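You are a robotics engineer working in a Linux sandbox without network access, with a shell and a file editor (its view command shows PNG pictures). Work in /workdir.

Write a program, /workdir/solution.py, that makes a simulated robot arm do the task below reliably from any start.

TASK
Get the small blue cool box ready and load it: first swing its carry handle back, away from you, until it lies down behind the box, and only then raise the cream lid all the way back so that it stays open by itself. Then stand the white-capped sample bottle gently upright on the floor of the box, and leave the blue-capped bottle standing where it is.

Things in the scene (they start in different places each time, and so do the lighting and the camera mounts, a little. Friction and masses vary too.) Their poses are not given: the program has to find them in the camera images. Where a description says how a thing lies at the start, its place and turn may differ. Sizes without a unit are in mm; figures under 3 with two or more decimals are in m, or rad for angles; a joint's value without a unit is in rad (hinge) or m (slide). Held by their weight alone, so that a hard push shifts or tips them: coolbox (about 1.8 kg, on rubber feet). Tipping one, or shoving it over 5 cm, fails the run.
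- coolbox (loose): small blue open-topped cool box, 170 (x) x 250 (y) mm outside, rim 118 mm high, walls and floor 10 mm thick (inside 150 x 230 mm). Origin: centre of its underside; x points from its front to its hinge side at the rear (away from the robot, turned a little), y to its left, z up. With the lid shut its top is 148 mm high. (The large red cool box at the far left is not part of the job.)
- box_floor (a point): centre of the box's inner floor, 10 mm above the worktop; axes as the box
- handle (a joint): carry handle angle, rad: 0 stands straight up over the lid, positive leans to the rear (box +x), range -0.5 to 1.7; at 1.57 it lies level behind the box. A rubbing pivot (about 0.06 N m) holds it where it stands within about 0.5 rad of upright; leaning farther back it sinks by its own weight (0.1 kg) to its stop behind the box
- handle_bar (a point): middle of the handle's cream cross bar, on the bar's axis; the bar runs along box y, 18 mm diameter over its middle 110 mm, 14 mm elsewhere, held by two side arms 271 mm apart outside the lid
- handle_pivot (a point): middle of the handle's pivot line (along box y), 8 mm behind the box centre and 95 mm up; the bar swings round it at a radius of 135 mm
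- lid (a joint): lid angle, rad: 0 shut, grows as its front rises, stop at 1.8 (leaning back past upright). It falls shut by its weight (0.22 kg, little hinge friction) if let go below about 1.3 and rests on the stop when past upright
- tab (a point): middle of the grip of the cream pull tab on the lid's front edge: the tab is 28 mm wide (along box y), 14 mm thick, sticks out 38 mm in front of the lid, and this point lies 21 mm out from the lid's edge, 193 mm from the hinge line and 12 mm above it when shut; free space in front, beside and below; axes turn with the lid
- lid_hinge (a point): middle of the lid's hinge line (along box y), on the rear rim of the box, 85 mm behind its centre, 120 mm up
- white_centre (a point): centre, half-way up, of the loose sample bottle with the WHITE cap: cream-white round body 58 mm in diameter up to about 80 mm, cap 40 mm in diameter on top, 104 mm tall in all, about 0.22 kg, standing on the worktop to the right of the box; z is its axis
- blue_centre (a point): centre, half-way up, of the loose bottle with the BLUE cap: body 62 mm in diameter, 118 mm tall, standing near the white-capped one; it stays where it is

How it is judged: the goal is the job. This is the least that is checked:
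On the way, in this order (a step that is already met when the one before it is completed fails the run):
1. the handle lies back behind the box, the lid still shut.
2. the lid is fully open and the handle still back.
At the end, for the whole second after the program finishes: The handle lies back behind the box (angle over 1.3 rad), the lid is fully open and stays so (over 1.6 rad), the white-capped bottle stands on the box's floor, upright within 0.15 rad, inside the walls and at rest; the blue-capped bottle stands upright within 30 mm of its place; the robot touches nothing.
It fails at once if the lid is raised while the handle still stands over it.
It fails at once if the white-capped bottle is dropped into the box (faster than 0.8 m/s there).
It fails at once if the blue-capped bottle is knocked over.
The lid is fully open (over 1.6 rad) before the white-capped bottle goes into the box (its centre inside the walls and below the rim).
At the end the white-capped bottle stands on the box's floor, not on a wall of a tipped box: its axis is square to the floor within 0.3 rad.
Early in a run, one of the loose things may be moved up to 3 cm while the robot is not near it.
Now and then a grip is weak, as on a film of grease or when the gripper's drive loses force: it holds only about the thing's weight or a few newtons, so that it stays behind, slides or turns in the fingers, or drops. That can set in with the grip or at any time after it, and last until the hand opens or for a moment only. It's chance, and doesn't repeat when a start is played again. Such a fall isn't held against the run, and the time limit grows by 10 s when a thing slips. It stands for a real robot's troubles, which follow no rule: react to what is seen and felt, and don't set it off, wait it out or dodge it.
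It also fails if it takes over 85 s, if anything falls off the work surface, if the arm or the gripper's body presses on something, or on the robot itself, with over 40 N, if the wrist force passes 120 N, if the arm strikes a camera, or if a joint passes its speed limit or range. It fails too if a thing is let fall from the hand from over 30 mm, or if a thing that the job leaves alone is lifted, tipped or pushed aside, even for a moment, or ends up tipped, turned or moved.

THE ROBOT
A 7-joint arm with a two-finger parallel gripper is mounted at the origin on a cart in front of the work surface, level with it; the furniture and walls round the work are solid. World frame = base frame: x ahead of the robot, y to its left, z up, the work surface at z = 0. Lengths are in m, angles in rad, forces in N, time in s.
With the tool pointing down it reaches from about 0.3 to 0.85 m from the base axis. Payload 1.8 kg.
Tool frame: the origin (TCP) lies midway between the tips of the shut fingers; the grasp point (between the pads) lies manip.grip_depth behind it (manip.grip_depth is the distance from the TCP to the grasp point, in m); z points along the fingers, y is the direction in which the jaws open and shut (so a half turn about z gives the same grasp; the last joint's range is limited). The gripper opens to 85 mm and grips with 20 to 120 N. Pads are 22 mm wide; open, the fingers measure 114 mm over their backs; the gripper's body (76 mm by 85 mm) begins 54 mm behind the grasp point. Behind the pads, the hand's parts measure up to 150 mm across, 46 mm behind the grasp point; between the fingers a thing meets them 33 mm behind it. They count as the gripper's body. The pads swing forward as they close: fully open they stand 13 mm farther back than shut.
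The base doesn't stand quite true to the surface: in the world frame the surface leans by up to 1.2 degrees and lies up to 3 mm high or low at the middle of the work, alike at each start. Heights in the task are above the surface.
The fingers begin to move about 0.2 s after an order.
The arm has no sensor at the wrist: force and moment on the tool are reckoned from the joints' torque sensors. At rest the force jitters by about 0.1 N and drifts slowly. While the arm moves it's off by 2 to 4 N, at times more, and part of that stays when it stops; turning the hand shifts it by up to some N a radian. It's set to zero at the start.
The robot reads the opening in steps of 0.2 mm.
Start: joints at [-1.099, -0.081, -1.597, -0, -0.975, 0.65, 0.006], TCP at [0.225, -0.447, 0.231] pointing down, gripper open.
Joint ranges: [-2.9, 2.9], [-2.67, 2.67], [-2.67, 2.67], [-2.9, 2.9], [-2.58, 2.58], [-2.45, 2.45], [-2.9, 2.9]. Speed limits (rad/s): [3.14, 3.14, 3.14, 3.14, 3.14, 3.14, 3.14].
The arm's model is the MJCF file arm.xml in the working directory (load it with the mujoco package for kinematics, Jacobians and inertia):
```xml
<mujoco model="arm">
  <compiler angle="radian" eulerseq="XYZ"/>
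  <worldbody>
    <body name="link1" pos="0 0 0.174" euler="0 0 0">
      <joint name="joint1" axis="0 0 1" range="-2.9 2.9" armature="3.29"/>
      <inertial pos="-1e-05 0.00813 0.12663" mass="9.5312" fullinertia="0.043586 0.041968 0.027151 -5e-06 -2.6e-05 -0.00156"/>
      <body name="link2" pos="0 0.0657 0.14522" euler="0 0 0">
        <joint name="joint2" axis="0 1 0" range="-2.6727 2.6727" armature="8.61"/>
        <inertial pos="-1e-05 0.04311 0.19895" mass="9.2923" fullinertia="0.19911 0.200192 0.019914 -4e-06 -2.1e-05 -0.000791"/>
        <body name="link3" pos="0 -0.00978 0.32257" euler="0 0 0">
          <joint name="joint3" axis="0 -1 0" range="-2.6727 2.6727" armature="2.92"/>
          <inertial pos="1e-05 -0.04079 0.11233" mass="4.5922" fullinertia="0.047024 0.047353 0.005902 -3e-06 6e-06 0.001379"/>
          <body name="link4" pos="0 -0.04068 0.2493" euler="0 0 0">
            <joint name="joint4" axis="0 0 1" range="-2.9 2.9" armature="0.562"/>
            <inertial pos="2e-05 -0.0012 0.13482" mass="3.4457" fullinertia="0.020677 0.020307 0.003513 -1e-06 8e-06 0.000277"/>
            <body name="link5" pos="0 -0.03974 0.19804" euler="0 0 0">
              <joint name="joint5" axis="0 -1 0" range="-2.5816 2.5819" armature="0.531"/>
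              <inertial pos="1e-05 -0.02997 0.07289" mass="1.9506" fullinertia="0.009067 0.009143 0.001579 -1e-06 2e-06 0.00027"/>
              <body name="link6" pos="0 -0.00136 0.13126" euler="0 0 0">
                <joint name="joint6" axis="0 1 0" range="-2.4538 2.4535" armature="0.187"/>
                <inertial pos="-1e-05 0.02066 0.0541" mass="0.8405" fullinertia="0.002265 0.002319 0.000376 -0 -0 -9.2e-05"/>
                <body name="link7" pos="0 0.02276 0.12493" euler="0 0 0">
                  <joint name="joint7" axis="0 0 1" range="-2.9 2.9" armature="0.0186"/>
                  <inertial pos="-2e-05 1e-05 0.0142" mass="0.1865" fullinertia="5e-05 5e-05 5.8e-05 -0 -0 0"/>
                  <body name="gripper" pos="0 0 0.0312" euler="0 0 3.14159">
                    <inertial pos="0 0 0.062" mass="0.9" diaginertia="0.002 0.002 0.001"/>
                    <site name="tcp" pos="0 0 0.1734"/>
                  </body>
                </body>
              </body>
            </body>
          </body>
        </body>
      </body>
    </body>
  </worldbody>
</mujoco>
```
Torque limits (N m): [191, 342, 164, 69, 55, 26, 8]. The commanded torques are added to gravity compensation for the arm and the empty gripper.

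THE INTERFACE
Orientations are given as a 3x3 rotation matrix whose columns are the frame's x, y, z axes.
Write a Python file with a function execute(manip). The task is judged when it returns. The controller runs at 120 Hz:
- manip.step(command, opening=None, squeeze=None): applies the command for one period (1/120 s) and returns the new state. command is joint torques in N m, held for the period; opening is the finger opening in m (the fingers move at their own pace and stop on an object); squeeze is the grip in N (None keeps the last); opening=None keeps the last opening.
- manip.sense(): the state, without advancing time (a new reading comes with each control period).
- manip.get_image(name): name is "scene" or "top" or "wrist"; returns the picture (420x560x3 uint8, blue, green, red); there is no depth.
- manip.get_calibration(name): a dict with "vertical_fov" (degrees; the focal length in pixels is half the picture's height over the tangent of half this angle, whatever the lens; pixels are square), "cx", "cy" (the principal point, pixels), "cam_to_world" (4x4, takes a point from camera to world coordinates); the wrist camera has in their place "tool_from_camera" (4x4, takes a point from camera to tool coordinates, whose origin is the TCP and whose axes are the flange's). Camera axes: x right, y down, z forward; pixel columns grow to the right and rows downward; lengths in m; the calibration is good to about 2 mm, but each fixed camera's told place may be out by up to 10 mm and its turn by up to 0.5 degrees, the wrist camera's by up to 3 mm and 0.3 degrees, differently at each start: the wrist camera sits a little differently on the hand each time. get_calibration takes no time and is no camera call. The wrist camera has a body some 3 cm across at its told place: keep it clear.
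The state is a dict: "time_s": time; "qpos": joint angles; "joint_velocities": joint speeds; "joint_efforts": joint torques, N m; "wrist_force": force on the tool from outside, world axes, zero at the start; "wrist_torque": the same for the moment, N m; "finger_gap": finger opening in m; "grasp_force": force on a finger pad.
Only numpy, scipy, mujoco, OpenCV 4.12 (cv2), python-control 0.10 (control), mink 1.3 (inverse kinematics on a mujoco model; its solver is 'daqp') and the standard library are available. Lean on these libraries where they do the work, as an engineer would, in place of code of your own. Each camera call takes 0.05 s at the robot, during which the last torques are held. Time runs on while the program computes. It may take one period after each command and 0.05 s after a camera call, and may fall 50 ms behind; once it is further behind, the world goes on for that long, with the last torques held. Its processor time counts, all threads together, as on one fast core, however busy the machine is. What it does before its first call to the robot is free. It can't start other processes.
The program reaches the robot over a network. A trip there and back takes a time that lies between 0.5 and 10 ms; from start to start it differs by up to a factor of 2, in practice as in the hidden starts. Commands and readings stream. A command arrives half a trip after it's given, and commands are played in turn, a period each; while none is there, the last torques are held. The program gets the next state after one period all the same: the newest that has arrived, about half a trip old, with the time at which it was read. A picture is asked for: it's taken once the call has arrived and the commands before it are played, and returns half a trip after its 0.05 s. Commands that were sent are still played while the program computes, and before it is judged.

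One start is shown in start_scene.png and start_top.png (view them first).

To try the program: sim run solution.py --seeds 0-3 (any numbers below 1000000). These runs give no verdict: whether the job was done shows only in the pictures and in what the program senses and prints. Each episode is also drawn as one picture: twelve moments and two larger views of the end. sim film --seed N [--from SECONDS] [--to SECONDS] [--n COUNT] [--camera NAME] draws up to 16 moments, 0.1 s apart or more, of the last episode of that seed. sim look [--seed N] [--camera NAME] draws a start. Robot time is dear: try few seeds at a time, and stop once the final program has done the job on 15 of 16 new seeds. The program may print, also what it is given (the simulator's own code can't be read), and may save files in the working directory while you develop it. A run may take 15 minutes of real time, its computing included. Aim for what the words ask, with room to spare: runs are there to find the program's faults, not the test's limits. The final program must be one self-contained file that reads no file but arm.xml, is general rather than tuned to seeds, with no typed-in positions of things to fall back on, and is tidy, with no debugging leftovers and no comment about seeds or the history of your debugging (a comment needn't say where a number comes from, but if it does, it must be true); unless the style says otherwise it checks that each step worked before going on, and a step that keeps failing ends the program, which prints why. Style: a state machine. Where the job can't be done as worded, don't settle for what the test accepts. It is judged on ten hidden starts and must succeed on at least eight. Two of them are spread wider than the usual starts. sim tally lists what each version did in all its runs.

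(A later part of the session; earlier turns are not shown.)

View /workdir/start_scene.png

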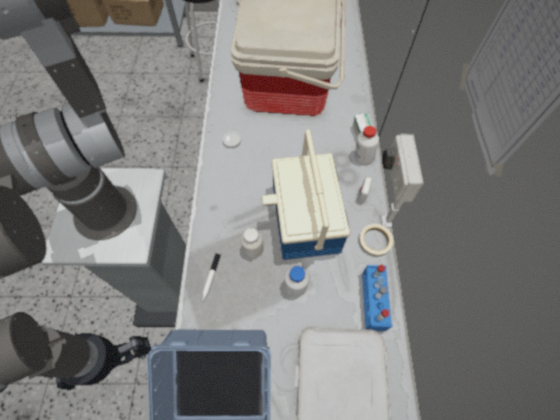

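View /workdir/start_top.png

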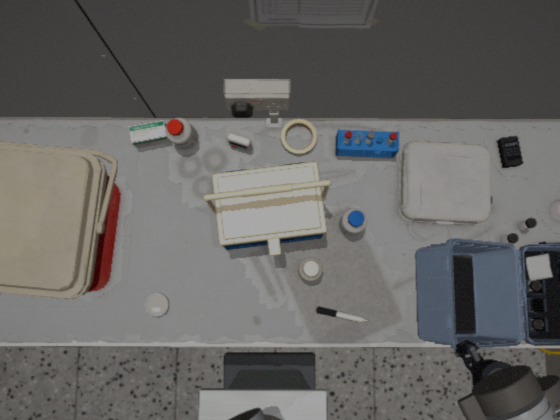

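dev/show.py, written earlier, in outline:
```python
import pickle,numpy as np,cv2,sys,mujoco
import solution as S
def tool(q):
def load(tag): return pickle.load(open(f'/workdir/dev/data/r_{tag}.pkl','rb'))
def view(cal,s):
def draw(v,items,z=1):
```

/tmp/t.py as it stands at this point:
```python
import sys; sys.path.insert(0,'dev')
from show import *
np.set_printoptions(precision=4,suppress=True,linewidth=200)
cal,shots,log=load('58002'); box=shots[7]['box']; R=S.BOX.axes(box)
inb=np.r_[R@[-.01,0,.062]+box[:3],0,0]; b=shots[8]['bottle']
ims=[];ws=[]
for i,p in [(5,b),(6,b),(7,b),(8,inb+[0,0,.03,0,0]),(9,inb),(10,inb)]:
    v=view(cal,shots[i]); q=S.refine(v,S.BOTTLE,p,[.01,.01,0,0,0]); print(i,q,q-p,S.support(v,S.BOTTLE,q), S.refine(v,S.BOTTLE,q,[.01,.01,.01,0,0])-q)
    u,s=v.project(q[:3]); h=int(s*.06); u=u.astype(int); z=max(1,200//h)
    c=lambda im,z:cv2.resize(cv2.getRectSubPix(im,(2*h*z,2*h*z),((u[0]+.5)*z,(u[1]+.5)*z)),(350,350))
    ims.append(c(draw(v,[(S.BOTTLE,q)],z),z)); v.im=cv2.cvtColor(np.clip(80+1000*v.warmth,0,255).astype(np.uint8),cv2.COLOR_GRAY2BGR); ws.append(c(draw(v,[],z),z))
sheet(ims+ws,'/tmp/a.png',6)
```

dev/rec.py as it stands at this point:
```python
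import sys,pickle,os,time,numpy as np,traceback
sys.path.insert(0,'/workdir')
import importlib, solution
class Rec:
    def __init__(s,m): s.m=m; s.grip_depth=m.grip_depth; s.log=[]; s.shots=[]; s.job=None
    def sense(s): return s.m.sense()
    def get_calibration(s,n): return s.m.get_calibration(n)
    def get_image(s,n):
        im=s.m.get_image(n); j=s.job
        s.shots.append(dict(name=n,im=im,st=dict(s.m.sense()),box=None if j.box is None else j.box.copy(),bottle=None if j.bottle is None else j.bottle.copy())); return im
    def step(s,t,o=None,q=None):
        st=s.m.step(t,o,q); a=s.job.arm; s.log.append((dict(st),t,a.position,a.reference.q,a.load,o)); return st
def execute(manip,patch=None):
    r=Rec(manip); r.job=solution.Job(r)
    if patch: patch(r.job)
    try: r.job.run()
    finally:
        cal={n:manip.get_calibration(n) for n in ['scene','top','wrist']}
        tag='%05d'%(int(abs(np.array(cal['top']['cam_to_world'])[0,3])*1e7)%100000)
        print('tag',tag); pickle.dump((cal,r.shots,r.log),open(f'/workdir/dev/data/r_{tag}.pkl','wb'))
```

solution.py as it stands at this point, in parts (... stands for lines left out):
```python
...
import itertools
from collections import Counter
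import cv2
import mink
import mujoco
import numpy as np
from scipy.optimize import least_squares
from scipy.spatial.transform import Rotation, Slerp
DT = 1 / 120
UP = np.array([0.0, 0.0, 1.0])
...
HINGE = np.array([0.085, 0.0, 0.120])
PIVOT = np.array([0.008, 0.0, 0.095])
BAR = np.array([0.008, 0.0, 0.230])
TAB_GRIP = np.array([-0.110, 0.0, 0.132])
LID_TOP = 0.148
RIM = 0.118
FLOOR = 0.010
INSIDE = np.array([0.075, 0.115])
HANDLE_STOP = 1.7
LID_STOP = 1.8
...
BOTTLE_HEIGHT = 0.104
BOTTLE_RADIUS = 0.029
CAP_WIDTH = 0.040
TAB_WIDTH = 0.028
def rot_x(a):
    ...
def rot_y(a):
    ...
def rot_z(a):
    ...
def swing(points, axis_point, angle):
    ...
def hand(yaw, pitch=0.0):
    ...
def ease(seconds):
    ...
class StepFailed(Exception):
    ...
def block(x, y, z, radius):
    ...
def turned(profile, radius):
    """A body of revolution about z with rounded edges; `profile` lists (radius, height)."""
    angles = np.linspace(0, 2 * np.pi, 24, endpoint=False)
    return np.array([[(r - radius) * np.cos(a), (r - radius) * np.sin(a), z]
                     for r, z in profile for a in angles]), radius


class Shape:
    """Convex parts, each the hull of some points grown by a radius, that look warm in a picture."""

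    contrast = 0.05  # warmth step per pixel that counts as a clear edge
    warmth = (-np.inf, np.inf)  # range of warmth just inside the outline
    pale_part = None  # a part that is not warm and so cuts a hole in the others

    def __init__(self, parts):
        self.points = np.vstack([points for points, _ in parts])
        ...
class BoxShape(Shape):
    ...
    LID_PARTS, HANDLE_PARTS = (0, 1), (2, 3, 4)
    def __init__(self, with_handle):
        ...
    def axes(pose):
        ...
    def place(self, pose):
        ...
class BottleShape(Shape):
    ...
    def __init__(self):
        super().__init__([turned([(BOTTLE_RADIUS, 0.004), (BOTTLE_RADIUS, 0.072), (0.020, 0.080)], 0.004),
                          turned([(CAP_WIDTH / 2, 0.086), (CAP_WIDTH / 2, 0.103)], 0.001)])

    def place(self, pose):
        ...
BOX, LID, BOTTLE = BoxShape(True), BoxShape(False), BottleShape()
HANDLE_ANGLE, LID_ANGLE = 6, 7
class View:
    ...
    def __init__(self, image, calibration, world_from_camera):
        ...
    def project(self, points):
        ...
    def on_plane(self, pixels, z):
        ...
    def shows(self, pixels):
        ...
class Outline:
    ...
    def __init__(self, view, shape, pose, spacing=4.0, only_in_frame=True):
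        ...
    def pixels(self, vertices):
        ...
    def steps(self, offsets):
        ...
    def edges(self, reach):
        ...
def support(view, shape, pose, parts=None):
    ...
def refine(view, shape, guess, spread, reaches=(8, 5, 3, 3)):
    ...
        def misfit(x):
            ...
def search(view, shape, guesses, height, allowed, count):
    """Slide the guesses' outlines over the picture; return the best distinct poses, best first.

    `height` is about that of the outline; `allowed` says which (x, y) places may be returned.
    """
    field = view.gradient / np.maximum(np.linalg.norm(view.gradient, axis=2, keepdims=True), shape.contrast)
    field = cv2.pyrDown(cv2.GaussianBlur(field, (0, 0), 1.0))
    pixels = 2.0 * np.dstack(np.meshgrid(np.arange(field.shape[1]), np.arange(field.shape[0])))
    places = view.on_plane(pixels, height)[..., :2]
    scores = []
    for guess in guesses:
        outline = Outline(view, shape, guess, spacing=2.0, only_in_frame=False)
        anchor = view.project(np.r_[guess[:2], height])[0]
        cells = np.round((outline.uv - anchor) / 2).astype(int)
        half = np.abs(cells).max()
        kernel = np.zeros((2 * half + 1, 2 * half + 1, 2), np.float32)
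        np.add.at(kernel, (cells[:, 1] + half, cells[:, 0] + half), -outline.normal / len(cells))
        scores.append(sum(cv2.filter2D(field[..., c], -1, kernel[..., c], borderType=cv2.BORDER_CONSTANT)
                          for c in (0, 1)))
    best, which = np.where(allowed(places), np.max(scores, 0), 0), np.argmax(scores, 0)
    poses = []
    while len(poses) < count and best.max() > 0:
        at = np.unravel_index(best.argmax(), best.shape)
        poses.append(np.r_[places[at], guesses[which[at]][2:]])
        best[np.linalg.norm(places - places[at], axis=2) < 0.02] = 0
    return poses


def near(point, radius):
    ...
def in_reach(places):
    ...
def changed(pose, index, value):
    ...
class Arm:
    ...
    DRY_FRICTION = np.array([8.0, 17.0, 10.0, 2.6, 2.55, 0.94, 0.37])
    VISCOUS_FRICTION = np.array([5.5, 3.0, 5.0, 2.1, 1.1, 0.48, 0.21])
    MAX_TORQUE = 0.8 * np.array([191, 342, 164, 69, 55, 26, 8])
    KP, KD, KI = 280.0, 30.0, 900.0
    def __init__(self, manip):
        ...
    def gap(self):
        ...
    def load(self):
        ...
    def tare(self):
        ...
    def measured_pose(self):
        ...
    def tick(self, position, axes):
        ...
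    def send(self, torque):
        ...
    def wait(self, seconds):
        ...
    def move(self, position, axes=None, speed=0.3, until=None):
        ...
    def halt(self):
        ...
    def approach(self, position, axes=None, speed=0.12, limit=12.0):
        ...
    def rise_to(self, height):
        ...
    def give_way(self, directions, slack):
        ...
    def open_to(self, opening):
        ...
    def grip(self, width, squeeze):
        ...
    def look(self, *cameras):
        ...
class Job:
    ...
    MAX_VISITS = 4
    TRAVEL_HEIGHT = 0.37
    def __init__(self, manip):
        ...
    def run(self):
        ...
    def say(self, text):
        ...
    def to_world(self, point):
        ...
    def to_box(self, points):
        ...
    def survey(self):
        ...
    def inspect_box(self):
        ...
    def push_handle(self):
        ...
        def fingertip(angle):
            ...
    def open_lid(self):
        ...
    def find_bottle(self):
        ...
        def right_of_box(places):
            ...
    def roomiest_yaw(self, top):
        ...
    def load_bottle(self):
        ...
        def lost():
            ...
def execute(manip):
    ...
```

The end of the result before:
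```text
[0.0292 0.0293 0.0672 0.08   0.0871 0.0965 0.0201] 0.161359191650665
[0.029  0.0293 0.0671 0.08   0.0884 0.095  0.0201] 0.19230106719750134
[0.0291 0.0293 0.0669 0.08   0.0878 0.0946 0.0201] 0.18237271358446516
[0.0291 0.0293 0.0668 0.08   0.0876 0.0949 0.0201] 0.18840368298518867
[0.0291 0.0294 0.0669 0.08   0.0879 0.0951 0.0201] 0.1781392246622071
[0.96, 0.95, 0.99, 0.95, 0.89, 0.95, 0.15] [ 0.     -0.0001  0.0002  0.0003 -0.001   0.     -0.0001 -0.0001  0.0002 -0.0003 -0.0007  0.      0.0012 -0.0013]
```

```bash
cd /workdir; sed -i 's/(BOTTLE_RADIUS, 0.072), (0.020, 0.080)/(BOTTLE_RADIUS, 0.068), (0.020, 0.080)/; s/\[(CAP_WIDTH \/ 2, 0.086), (CAP_WIDTH \/ 2, 0.103)\]/[(CAP_WIDTH \/ 2, 0.087), (0.019, 0.103)]/' solution.py; sed -i 's/^import importlib, solution/import solution\nnp.set_printoptions(suppress=True,linewidth=200)/' dev/rec.py; sim run dev/rec.py --seeds 4-9
```

```text
seed 4: ran (7.06 s, 2.4 s of it while the program computed)
  peaks (forces smoothed over 0.04 s; joint_speed as a share of its limit): {'wrist_N': 1.83, 'joint_speed': 0.22}
  printed:
      0.00 s  survey
      0.31 s  survey failed: the box is not in sight
      1.85 s  survey
      2.17 s  survey failed: the box is not in sight
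      2.17 s  survey
      2.81 s  survey failed: the box is not in sight
      2.81 s  survey
      3.45 s  survey failed: the box is not in sight
      3.45 s  survey
      4.11 s  survey failed: the box is not in sight
      4.11 s  survey
      4.76 s  survey failed: the box is not in sight
      4.76 s  survey
      5.41 s  survey failed: the box is not in sight
      5.41 s  survey
      5.41 s  giving up
    tag 36102
seed 5: ran (7.14 s, 2.48 s of it while the program computed)
  peaks (forces smoothed over 0.04 s; joint_speed as a share of its limit): {'wrist_N': 1.83, 'joint_speed': 0.22}
  printed:
      0.00 s  survey
      0.31 s  survey failed: the box is not in sight
      1.85 s  survey
      2.17 s  survey failed: the box is not in sight
      2.17 s  survey
      2.83 s  survey failed: the box is not in sight
      2.83 s  survey
      3.48 s  survey failed: the box is not in sight
      3.48 s  survey
      4.16 s  survey failed: the box is not in sight
      4.16 s  survey
      4.83 s  survey failed: the box is not in sight
      4.83 s  survey
      5.49 s  survey failed: the box is not in sight
      5.49 s  survey
      5.49 s  giving up
    tag 93584
seed 6: ran (7.1 s, 2.43 s of it while the program computed)
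  peaks (forces smoothed over 0.04 s; joint_speed as a share of its limit): {'wrist_N': 1.83, 'joint_speed': 0.22}
  printed:
      0.00 s  survey
      0.31 s  survey failed: the box is not in sight
      1.86 s  survey
      2.17 s  survey failed: the box is not in sight
      2.17 s  survey
      2.82 s  survey failed: the box is not in sight
      2.82 s  survey
      3.51 s  survey failed: the box is not in sight
      3.51 s  survey
      4.17 s  survey failed: the box is not in sight
      4.17 s  survey
      4.81 s  survey failed: the box is not in sight
      4.81 s  survey
      5.46 s  survey failed: the box is not in sight
      5.46 s  survey
      5.46 s  giving up
    tag 53787
seed 7: ran (33.01 s, 1.32 s of it while the program computed)
  peaks (forces smoothed over 0.04 s; joint_speed as a share of its limit): {'wrist_N': 8.48, 'joint_speed': 0.59}
  printed:
      0.00 s  survey
      0.31 s  box [ 0.5578  0.1145  0.     -0.1168  0.      0.      0.      0.    ] 0.59
      0.31 s  inspect_box
      3.45 s  box [ 0.582   0.1182  0.0007 -0.1066  0.0038 -0.0159 -0.139   0.    ] [0.92, 0.06] handle 0.99
      3.45 s  push_handle
      7.44 s  inspect_box
      9.35 s  box [ 0.5816  0.1175  0.0004 -0.1074  0.0036 -0.0203  1.7015  0.    ] [0.89, 0.26] handle 0.94
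      9.35 s  open_lid
     16.18 s  lid 1.76 offset [ 0.0012 -0.002   0.003 ]
     16.60 s  inspect_box
     18.18 s  box [ 0.5821  0.1171  0.0004 -0.107   0.0036 -0.0203  1.6099  1.8073] [0.43, 0.91] handle 0.84
     18.18 s  find_bottle
     18.70 s  [(1.87, array([ 0.613, -0.149])), (0.86, array([ 0.794, -0.069])), (1.07, array([ 0.776, -0.096])), (0.72, array([ 0.737, -0.034])), (0.42, array([ 0.75 , -0.379])), (0.8, array([ 0.835, -0.046]))]
     21.33 s  bottle [ 0.6066 -0.1475  0.0586  0.      0.    ] 0.95 yaw 0.50
     21.33 s  load_bottle
     28.11 s  touched True at 0.0043
    tag 09207
seed 8: ran (7.07 s, 2.41 s of it while the program computed)
  peaks (forces smoothed over 0.04 s; joint_speed as a share of its limit): {'wrist_N': 1.82, 'joint_speed': 0.22}
  printed:
      0.00 s  survey
      0.31 s  survey failed: the box is not in sight
      1.84 s  survey
      2.15 s  survey failed: the box is not in sight
      2.15 s  survey
      2.81 s  survey failed: the box is not in sight
      2.81 s  survey
      3.45 s  survey failed: the box is not in sight
      3.45 s  survey
      4.10 s  survey failed: the box is not in sight
      4.10 s  survey
      4.76 s  survey failed: the box is not in sight
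      4.76 s  survey
      5.41 s  survey failed: the box is not in sight
      5.41 s  survey
      5.41 s  giving up
    tag 81318
seed 9: ran (7.09 s, 2.43 s of it while the program computed)
  peaks (forces smoothed over 0.04 s; joint_speed as a share of its limit): {'wrist_N': 1.82, 'joint_speed': 0.22}
  printed:
      0.00 s  survey
      0.31 s  survey failed: the box is not in sight
      1.87 s  survey
      2.18 s  survey failed: the box is not in sight
      2.18 s  survey
      2.85 s  survey failed: the box is not in sight
      2.85 s  survey
      3.49 s  survey failed: the box is not in sight
      3.49 s  survey
      4.14 s  survey failed: the box is not in sight
      4.14 s  survey
      4.78 s  survey failed: the box is not in sight
      4.78 s  survey
      5.43 s  survey failed: the box is not in sight
      5.43 s  survey
      5.43 s  giving up
    tag 94917
seed 4 drawn, picture: /workdir/pics/film_12_4.png
seed 5 drawn, picture: /workdir/pics/film_12_5.png
seed 6 drawn, picture: /workdir/pics/film_12_6.png
seed 7 drawn, picture: /workdir/pics/film_12_7.png
seed 8 drawn, picture: /workdir/pics/film_12_8.png
seed 9 drawn, picture: /workdir/pics/film_12_9.png
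6 run
```

```bash
cd /workdir; cat > /tmp/t.py <<'E'
import sys,glob; sys.path.insert(0,'dev')
from show import *
np.set_printoptions(precision=4,suppress=True,linewidth=200)
ims=[]
for tag in '36102 93584 53787 09207 81318 94917'.split():
    cal,shots,log=load(tag)
    for s in shots[:2]:
        v=view(cal,s)
        ps=S.search(v,S.LID,[np.array([0.55, 0, 0, yaw, 0, 0, 0, 0]) for yaw in np.linspace(-0.7, 0.7, 21)],.135,S.in_reach,2)
        ps=[S.refine(v,S.LID,p,[0.02, 0.02, 0, 0.1, 0, 0, 0, 0], (6, 3)) for p in ps]
        print(tag,s['name'],[(p[[0,1,3]],round(S.support(v,S.LID,p),2)) for p in ps])
        a=draw(v,[(S.LID,ps[0])],2)[200:560,330:730]; v.im=cv2.cvtColor(np.clip(100+400*v.warmth,0,255).astype(np.uint8),cv2.COLOR_GRAY2BGR)
        ims+=[a,draw(v,[],2)[200:560,330:730]]
sheet(ims[:16],'/tmp/a.png',4)
E
python /tmp/t.py
```

View /tmp/a.png

```text
36102 top [(array([ 0.6393,  0.4689, -0.1018]), 0.31), (array([ 0.5053,  0.4817, -0.1035]), 0.3)]
36102 scene [(array([ 0.5689,  0.4752, -0.1208]), 0.08), (array([ 0.5914,  0.0615, -0.1644]), 0.46)]
93584 top [(array([ 0.5095,  0.2504, -0.2474]), 0.3), (array([ 0.6253, -0.2083, -0.0375]), 0.34)]
93584 scene [(array([ 0.5208,  0.4923, -0.0854]), 0.32), (array([ 0.4893,  0.2506, -0.1161]), 0.24)]
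53787 top [(array([ 0.46  ,  0.4806, -0.0875]), 0.35), (array([ 0.643 ,  0.4657, -0.0799]), 0.33)]
53787 scene [(array([ 0.508 ,  0.4854, -0.1406]), 0.09), (array([ 0.4957,  0.2654, -0.1363]), 0.13)]
09207 top [(array([ 0.6456,  0.4703, -0.0896]), 0.45), (array([ 0.4997,  0.2523, -0.1816]), 0.33)]
09207 scene [(array([ 0.5381,  0.2636, -0.3921]), 0.18), (array([ 0.5578,  0.1145, -0.1168]), 0.59)]
81318 top [(array([ 0.483 ,  0.256 , -0.0676]), 0.3), (array([0.6355, 0.2444, 0.1132]), 0.33)]
81318 scene [(array([ 0.5561,  0.2682, -0.3758]), 0.38), (array([ 0.498 ,  0.2568, -0.0777]), 0.15)]
94917 top [(array([ 0.4765,  0.4894, -0.0968]), 0.33), (array([ 0.6591,  0.4725, -0.0922]), 0.32)]
94917 scene [(array([ 0.5451,  0.2677, -0.2712]), 0.26), (array([0.4967, 0.2818, 0.0868]), 0.23)]
```

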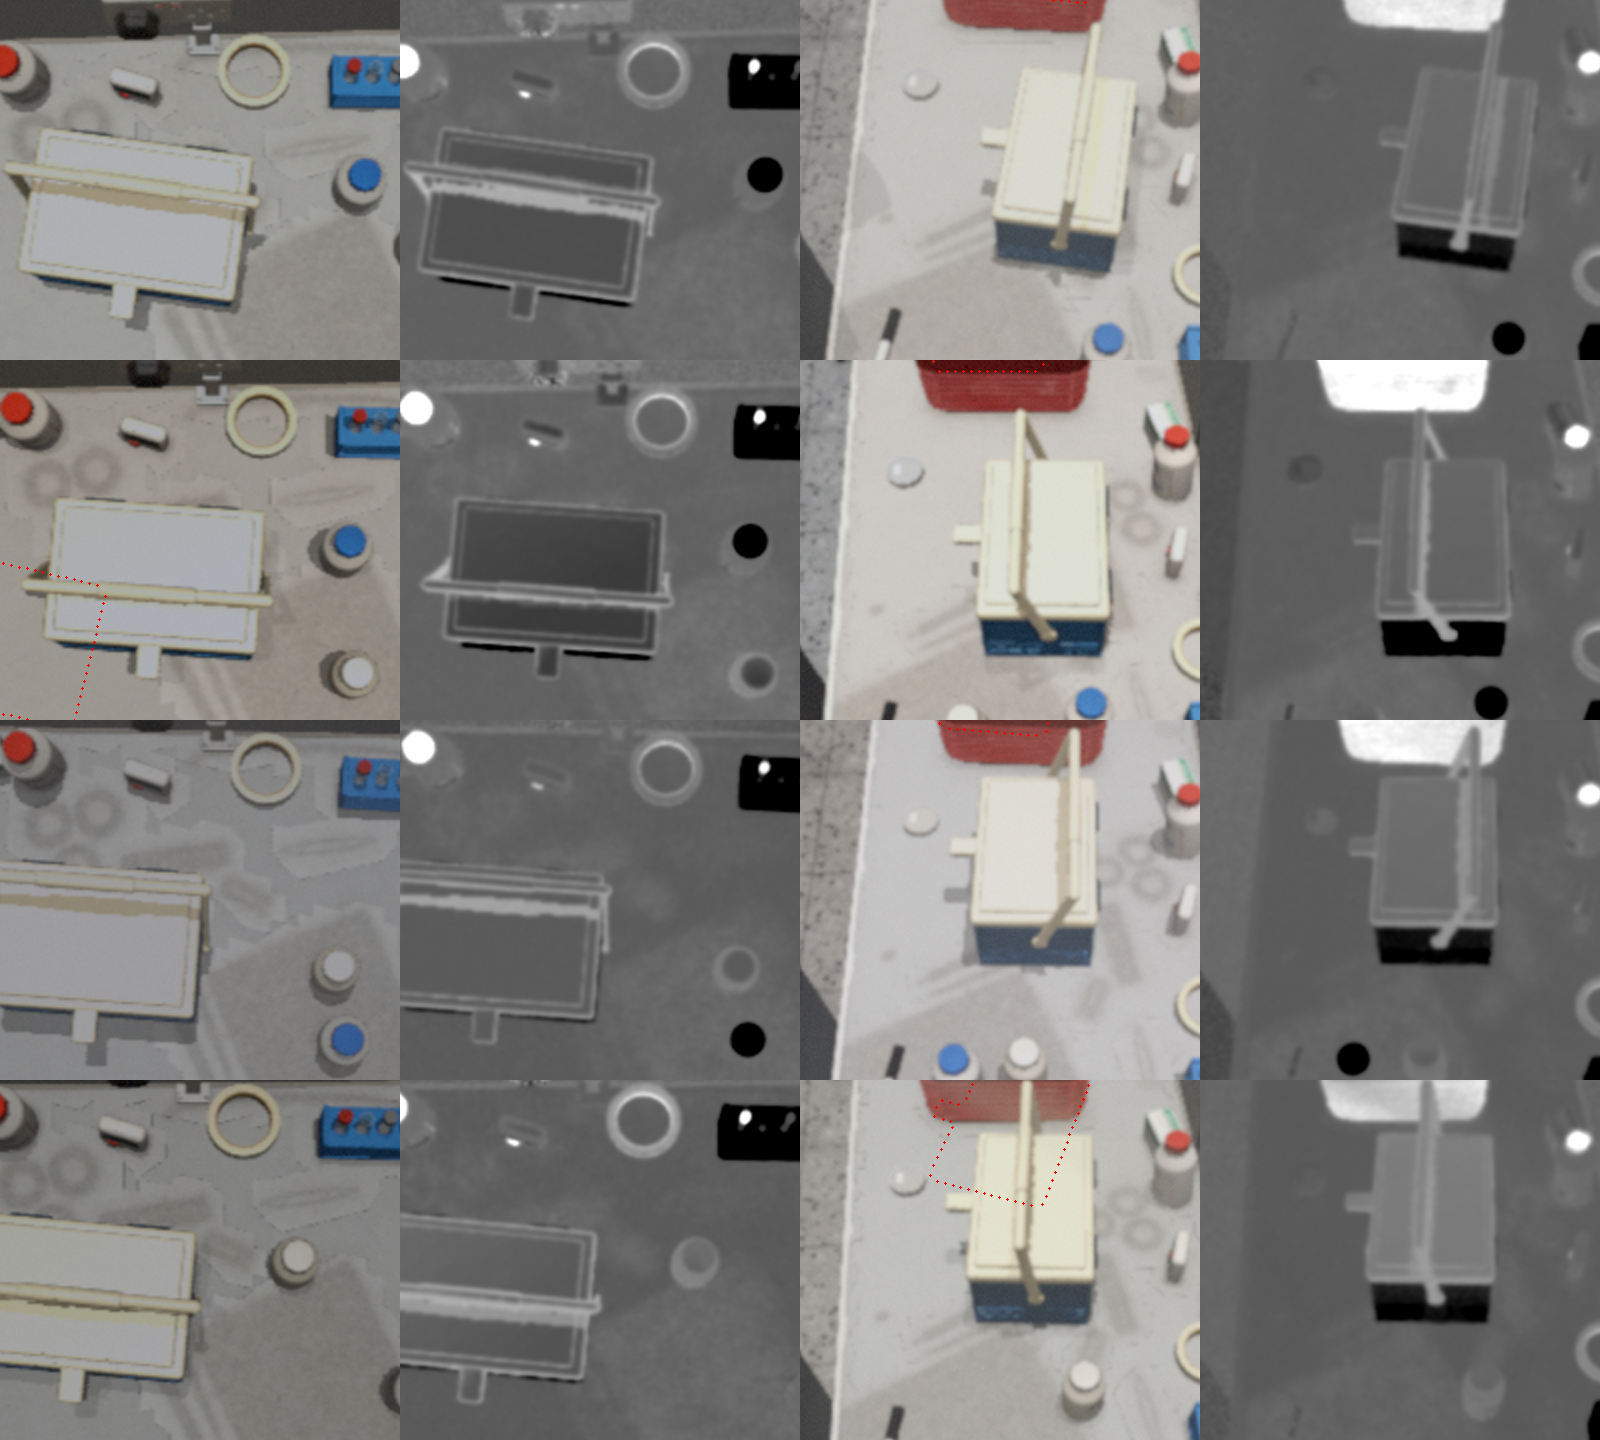

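```bash
cd /workdir; python - <<'E'
s=open('solution.py').read()
a=s.index("    field = view.gradient / np.maximum"); b=s.index("    best, which = np.where")
s=s[:a]+'''    bins, pad = 16, 160
    strength, facing = cv2.cartToPolar(-view.gradient[..., 0], -view.gradient[..., 1])
    strength, facing = np.minimum(strength / shape.contrast, 1), facing * (bins / (2 * np.pi))
    edge_maps = []  # one for each way an edge can face, at half size
    for k in range(bins):
        alike = np.clip(1.8 - np.abs((facing - k + bins / 2) % bins - bins / 2), 0, 1)
        edge_maps.append(np.pad(cv2.dilate(strength * alike, None)[::2, ::2], pad))
    columns, rows = view.size // 2
    places = view.on_plane(2.0 * np.dstack(np.meshgrid(np.arange(columns), np.arange(rows))), height)[..., :2]
    scores = []
    for guess in guesses:
        outline = Outline(view, shape, guess, spacing=3.0, only_in_frame=False)
        anchor = view.project(np.r_[guess[:2], height])[0]
        cells = pad + np.clip(np.round((outline.uv - anchor) / 2), -pad, pad).astype(int)
        ways = np.round(np.arctan2(*outline.normal.T[::-1]) * bins / (2 * np.pi)).astype(int) % bins
        total = sum(edge_maps[k][v:v + rows, u:u + columns] for k, (u, v) in zip(ways, cells))
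        scores.append(total / len(cells))
'''+s[b:]
s=s.replace("contrast = 0.05  #","contrast = 0.025  #")
open('solution.py','w').write(s)
E
mkdir -p dev/looks; for i in $(seq 4 15); do cp pics/look_$i.png dev/looks/t_$((i-1)).png; done
for s in $(seq 20 55); do f=$(sim look --seed $s --camera top | awk '{print $2}'); mv $f dev/looks/t_$s.png; done
cat > dev/t_coarse.py <<'E'
import sys,glob,time; sys.path.insert(0,'dev')
from show import *
np.set_printoptions(precision=3,suppress=True,linewidth=200)
cal,_,_=load('58002');ims=[]
for f in sorted(glob.glob('dev/looks/t_*')):
    v=view(cal,dict(name='top',im=cv2.imread(f)));t=time.time()
    ps=S.search(v,S.LID,[np.array([0.55, 0, 0, yaw, 0, 0, 0, 0]) for yaw in np.linspace(-0.7, 0.7, 21)],.135,S.in_reach,3)
    ps=[S.refine(v,S.LID,p,[0.02, 0.02, 0.01, 0.1, 0, 0, 0, 0], (6, 3)) for p in ps];t=time.time()-t
    box=ps[0]
    bs=S.search(v,S.BOTTLE,[np.array([box[0],box[1]-.3,.056,0,0])],.056,lambda p:S.in_reach(p)&(p[...,1]<box[1]-.1)&(p[...,1]>box[1]-.6),6)
    bs=[S.refine(v,S.BOTTLE,p,[.01,.01,0,0,0],(3,2)) for p in bs]; sb=np.array([S.support(v,S.BOTTLE,p) for p in bs]);b=bs[sb.argmax()]
    print(f[10:],box[[0,1,3]],np.array([S.support(v,S.LID,p) for p in ps]).round(2),b[:2],sb.round(2),round(t,2))
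    ims.append(draw(v,[(S.LID,box),(S.BOTTLE,b)])[120:320,140:440])
sheet(ims,'/tmp/a.png',7)
E
python dev/t_coarse.py; python /tmp/t.py >/tmp/o; cat /tmp/o; python dev/t_coarse.py >/dev/null
```

View /tmp/a.png

```text
t_10.png [ 0.558  0.113 -0.112] [0.96 0.49 0.58] [ 0.532 -0.269] [0.95 0.31 0.5  0.47 0.15 0.31] 0.13
t_11.png [ 0.588  0.079 -0.198] [0.96 0.59 0.5 ] [ 0.555 -0.244] [0.92 0.59 0.63 0.62 0.   0.  ] 0.12
t_12.png [ 0.553  0.182 -0.155] [0.96 0.56 0.66] [ 0.686 -0.14 ] [0.94 0.53 0.52 0.16 0.1  0.49] 0.12
t_13.png [ 0.601  0.171 -0.075] [0.97 0.54 0.6 ] [ 0.462 -0.156] [0.99 0.4  0.54 0.55 0.52 0.42] 0.12
t_14.png [0.549 0.166 0.17 ] [0.94 0.52 0.49] [ 0.656 -0.088] [0.95 0.62 0.65 0.12 0.05 0.36] 0.12
t_20.png [0.551 0.046 0.029] [0.96 0.53 0.5 ] [ 0.647 -0.241] [0.84 0.51 0.2  0.1  0.11 0.  ] 0.12
t_21.png [ 0.534  0.038 -0.187] [0.95 0.52 0.63] [ 0.47  -0.171] [0.97 0.68 0.   0.32 0.   0.  ] 0.12
t_22.png [0.528 0.119 0.051] [0.82 0.62 0.61] [ 0.556 -0.283] [0.99 0.51 0.68 0.41 0.   0.22] 0.12
t_23.png [ 0.622  0.203 -0.181] [0.97 0.52 0.52] [ 0.678 -0.177] [0.94 0.48 0.03 0.55 0.   0.19] 0.12
t_24.png [0.604 0.05  0.005] [0.63 0.43 0.45] [ 0.455 -0.236] [1.   0.7  0.45 0.16 0.   0.32] 0.12
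t_25.png [ 0.578  0.049 -0.068] [0.93 0.55 0.56] [ 0.539 -0.222] [0.92 0.39 0.72 0.4  0.   0.59] 0.12
t_26.png [0.594 0.13  0.089] [0.93 0.51 0.52] [ 0.663 -0.141] [0.94 0.59 0.51 0.19 0.22 0.  ] 0.12
t_27.png [ 0.555  0.148 -0.09 ] [0.96 0.63 0.5 ] [ 0.608 -0.139] [0.9  0.57 0.59 0.68 0.14 0.23] 0.11
t_28.png [ 0.602  0.046 -0.162] [0.92 0.65 0.57] [ 0.48  -0.147] [0.97 0.74 0.   0.19 0.   0.  ] 0.12
t_29.png [ 0.562  0.019 -0.093] [0.94 0.53 0.54] [ 0.396 -0.232] [0.97 0.37 0.   0.   0.55 0.  ] 0.12
t_3.png [0.552 0.118 0.049] [0.95 0.58 0.46] [ 0.522 -0.18 ] [0.98 0.46 0.53 0.48 0.55 0.53] 0.12
t_30.png [0.613 0.189 0.022] [0.95 0.57 0.49] [ 0.565 -0.235] [0.92 0.63 0.55 0.58 0.35 0.48] 0.12
t_31.png [ 0.616  0.106 -0.015] [0.88 0.57 0.59] [ 0.649 -0.164] [0.99 0.59 0.56 0.37 0.58 0.34] 0.12
t_32.png [ 0.558  0.219 -0.065] [0.91 0.59 0.52] [ 0.525 -0.078] [1.   0.54 0.52 0.62 0.62 0.4 ] 0.13
t_33.png [ 0.545  0.126 -0.09 ] [0.95 0.64 0.53] [ 0.457 -0.233] [0.97 0.4  0.6  0.5  0.5  0.64] 0.12
t_34.png [0.53  0.205 0.09 ] [0.95 0.58 0.56] [ 0.582 -0.217] [0.98 0.55 0.5  0.4  0.59 0.43] 0.13
t_35.png [0.599 0.004 0.174] [0.94 0.56 0.54] [ 0.667 -0.175] [0.88 0.47 0.   0.23 0.   0.  ] 0.13
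t_36.png [ 0.528  0.114 -0.031] [0.93 0.54 0.54] [ 0.594 -0.232] [0.99 0.74 0.51 0.48 0.4  0.17] 0.12
t_37.png [0.567 0.126 0.066] [0.96 0.61 0.63] [ 0.512 -0.295] [0.94 0.6  0.54 0.49 0.   0.  ] 0.13
t_38.png [0.56  0.098 0.051] [0.91 0.59 0.67] [ 0.622 -0.226] [0.98 0.5  0.32 0.3  0.   0.  ] 0.13
t_39.png [ 0.55   0.102 -0.059] [0.92 0.62 0.66] [ 0.635 -0.146] [0.99 0.73 0.6  0.   0.39 0.  ] 0.12
t_4.png [ 0.585  0.082 -0.137] [0.84 0.5  0.5 ] [ 0.562 -0.27 ] [1.   0.6  0.59 0.   0.47 0.  ] 0.12
t_40.png [ 0.545  0.054 -0.199] [0.94 0.54 0.53] [ 0.597 -0.149] [0.92 0.47 0.45 0.   0.   0.  ] 0.13
t_41.png [0.574 0.127 0.124] [0.93 0.52 0.65] [ 0.652 -0.162] [0.95 0.57 0.54 0.06 0.   0.18] 0.13
t_42.png [0.565 0.131 0.051] [0.87 0.53 0.58] [ 0.593 -0.105] [0.92 0.52 0.63 0.74 0.27 0.4 ] 0.13
t_43.png [0.576 0.137 0.161] [0.93 0.68 0.62] [ 0.636 -0.081] [0.99 0.53 0.52 0.37 0.56 0.3 ] 0.13
t_44.png [0.594 0.101 0.199] [0.96 0.53 0.53] [ 0.523 -0.256] [0.99 0.46 0.47 0.5  0.   0.  ] 0.13
t_45.png [0.601 0.045 0.138] [0.95 0.53 0.55] [ 0.568 -0.162] [0.95 0.41 0.   0.6  0.   0.  ] 0.13
t_46.png [0.62  0.15  0.066] [0.92 0.63 0.69] [ 0.475 -0.183] [1.   0.75 0.67 0.57 0.58 0.38] 0.13
t_47.png [ 0.557  0.197 -0.126] [0.96 0.64 0.59] [ 0.681 -0.116] [0.95 0.1  0.52 0.57 0.59 0.45] 0.13
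t_48.png [0.567 0.081 0.103] [0.93 0.53 0.65] [ 0.536 -0.158] [0.99 0.68 0.54 0.57 0.69 0.  ] 0.12
t_49.png [0.588 0.064 0.023] [0.95 0.53 0.61] [ 0.529 -0.238] [0.91 0.44 0.48 0.45 0.   0.  ] 0.12
t_5.png [ 0.587  0.062 -0.068] [0.7  0.45 0.54] [ 0.473 -0.183] [0.99 0.67 0.61 0.   0.   0.61] 0.12
t_50.png [0.561 0.073 0.174] [0.96 0.54 0.57] [ 0.594 -0.22 ] [0.93 0.   0.48 0.42 0.   0.04] 0.12
t_51.png [ 0.612  0.089 -0.128] [0.83 0.68 0.67] [ 0.579 -0.131] [1.   0.71 0.57 0.6  0.04 0.  ] 0.12
t_52.png [ 0.568  0.186 -0.189] [0.95 0.52 0.57] [ 0.48  -0.157] [0.98 0.21 0.54 0.41 0.61 0.37] 0.12
t_53.png [0.604 0.183 0.162] [0.96 0.59 0.54] [ 0.538 -0.318] [0.88 0.48 0.63 0.55 0.4  0.5 ] 0.12
t_54.png [0.611 0.15  0.032] [0.88 0.5  0.59] [ 0.58 -0.27] [0.94 0.55 0.54 0.55 0.55 0.73] 0.11
t_55.png [ 0.559  0.143 -0.088] [0.96 0.62 0.54] [ 0.496 -0.075] [1.   0.5  0.58 0.46 0.53 0.  ] 0.12
t_6.png [ 0.583  0.137 -0.071] [0.79 0.58 0.55] [ 0.554 -0.16 ] [0.99 0.37 0.75 0.57 0.35 0.  ] 0.11
t_7.png [ 0.582  0.146 -0.091] [0.97 0.61 0.54] [ 0.64 -0.11] [0.95 0.5  0.35 0.58 0.5  0.  ] 0.11
t_8.png [0.526 0.113 0.143] [0.69 0.48 0.51] [ 0.495 -0.193] [1.   0.75 0.53 0.64 0.29 0.  ] 0.11
t_9.png [0.58  0.117 0.101] [0.87 0.54 0.51] [ 0.578 -0.169] [0.95 0.59 0.31 0.52 0.6  0.  ] 0.11
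36102 top [(array([ 0.5906,  0.0601, -0.1711]), 0.81), (array([ 0.5486,  0.0684, -0.1743]), 0.49)]
36102 scene [(array([ 0.5917,  0.0617, -0.165 ]), 0.72), (array([ 0.4148, -0.4966, -0.0521]), 0.04)]
93584 top [(array([ 0.5762,  0.0484, -0.0919]), 0.67), (array([ 0.5774,  0.0592, -0.093 ]), 0.56)]
93584 scene [(array([ 0.5789,  0.0469, -0.082 ]), 0.7), (array([ 0.5729,  0.4868, -0.0809]), 0.37)]
53787 top [(array([ 0.5517,  0.1157, -0.0497]), 0.77), (array([ 0.5137,  0.1175, -0.0371]), 0.53)]
53787 scene [(array([ 0.5573,  0.1245, -0.0509]), 0.81), (array([ 0.5571,  0.1246, -0.0486]), 0.81)]
09207 top [(array([ 0.5631,  0.111 , -0.1044]), 0.97), (array([ 0.5607,  0.0873, -0.1015]), 0.54)]
09207 scene [(array([ 0.5576,  0.1149, -0.1128]), 0.9), (array([ 0.5574,  0.1149, -0.1152]), 0.9)]
81318 top [(array([0.5222, 0.0874, 0.1165]), 0.6), (array([ 0.3626,  0.0877, -0.0012]), 0.49)]
81318 scene [(array([0.5315, 0.0906, 0.1173]), 0.64), (array([ 0.4369, -0.4848, -0.0162]), 0.04)]
94917 top [(array([0.5718, 0.1257, 0.1045]), 0.88), (array([0.5361, 0.12  , 0.1536]), 0.54)]
94917 scene [(array([0.5566, 0.1311, 0.1106]), 0.9), (array([0.5568, 0.1311, 0.1106]), 0.9)]
```

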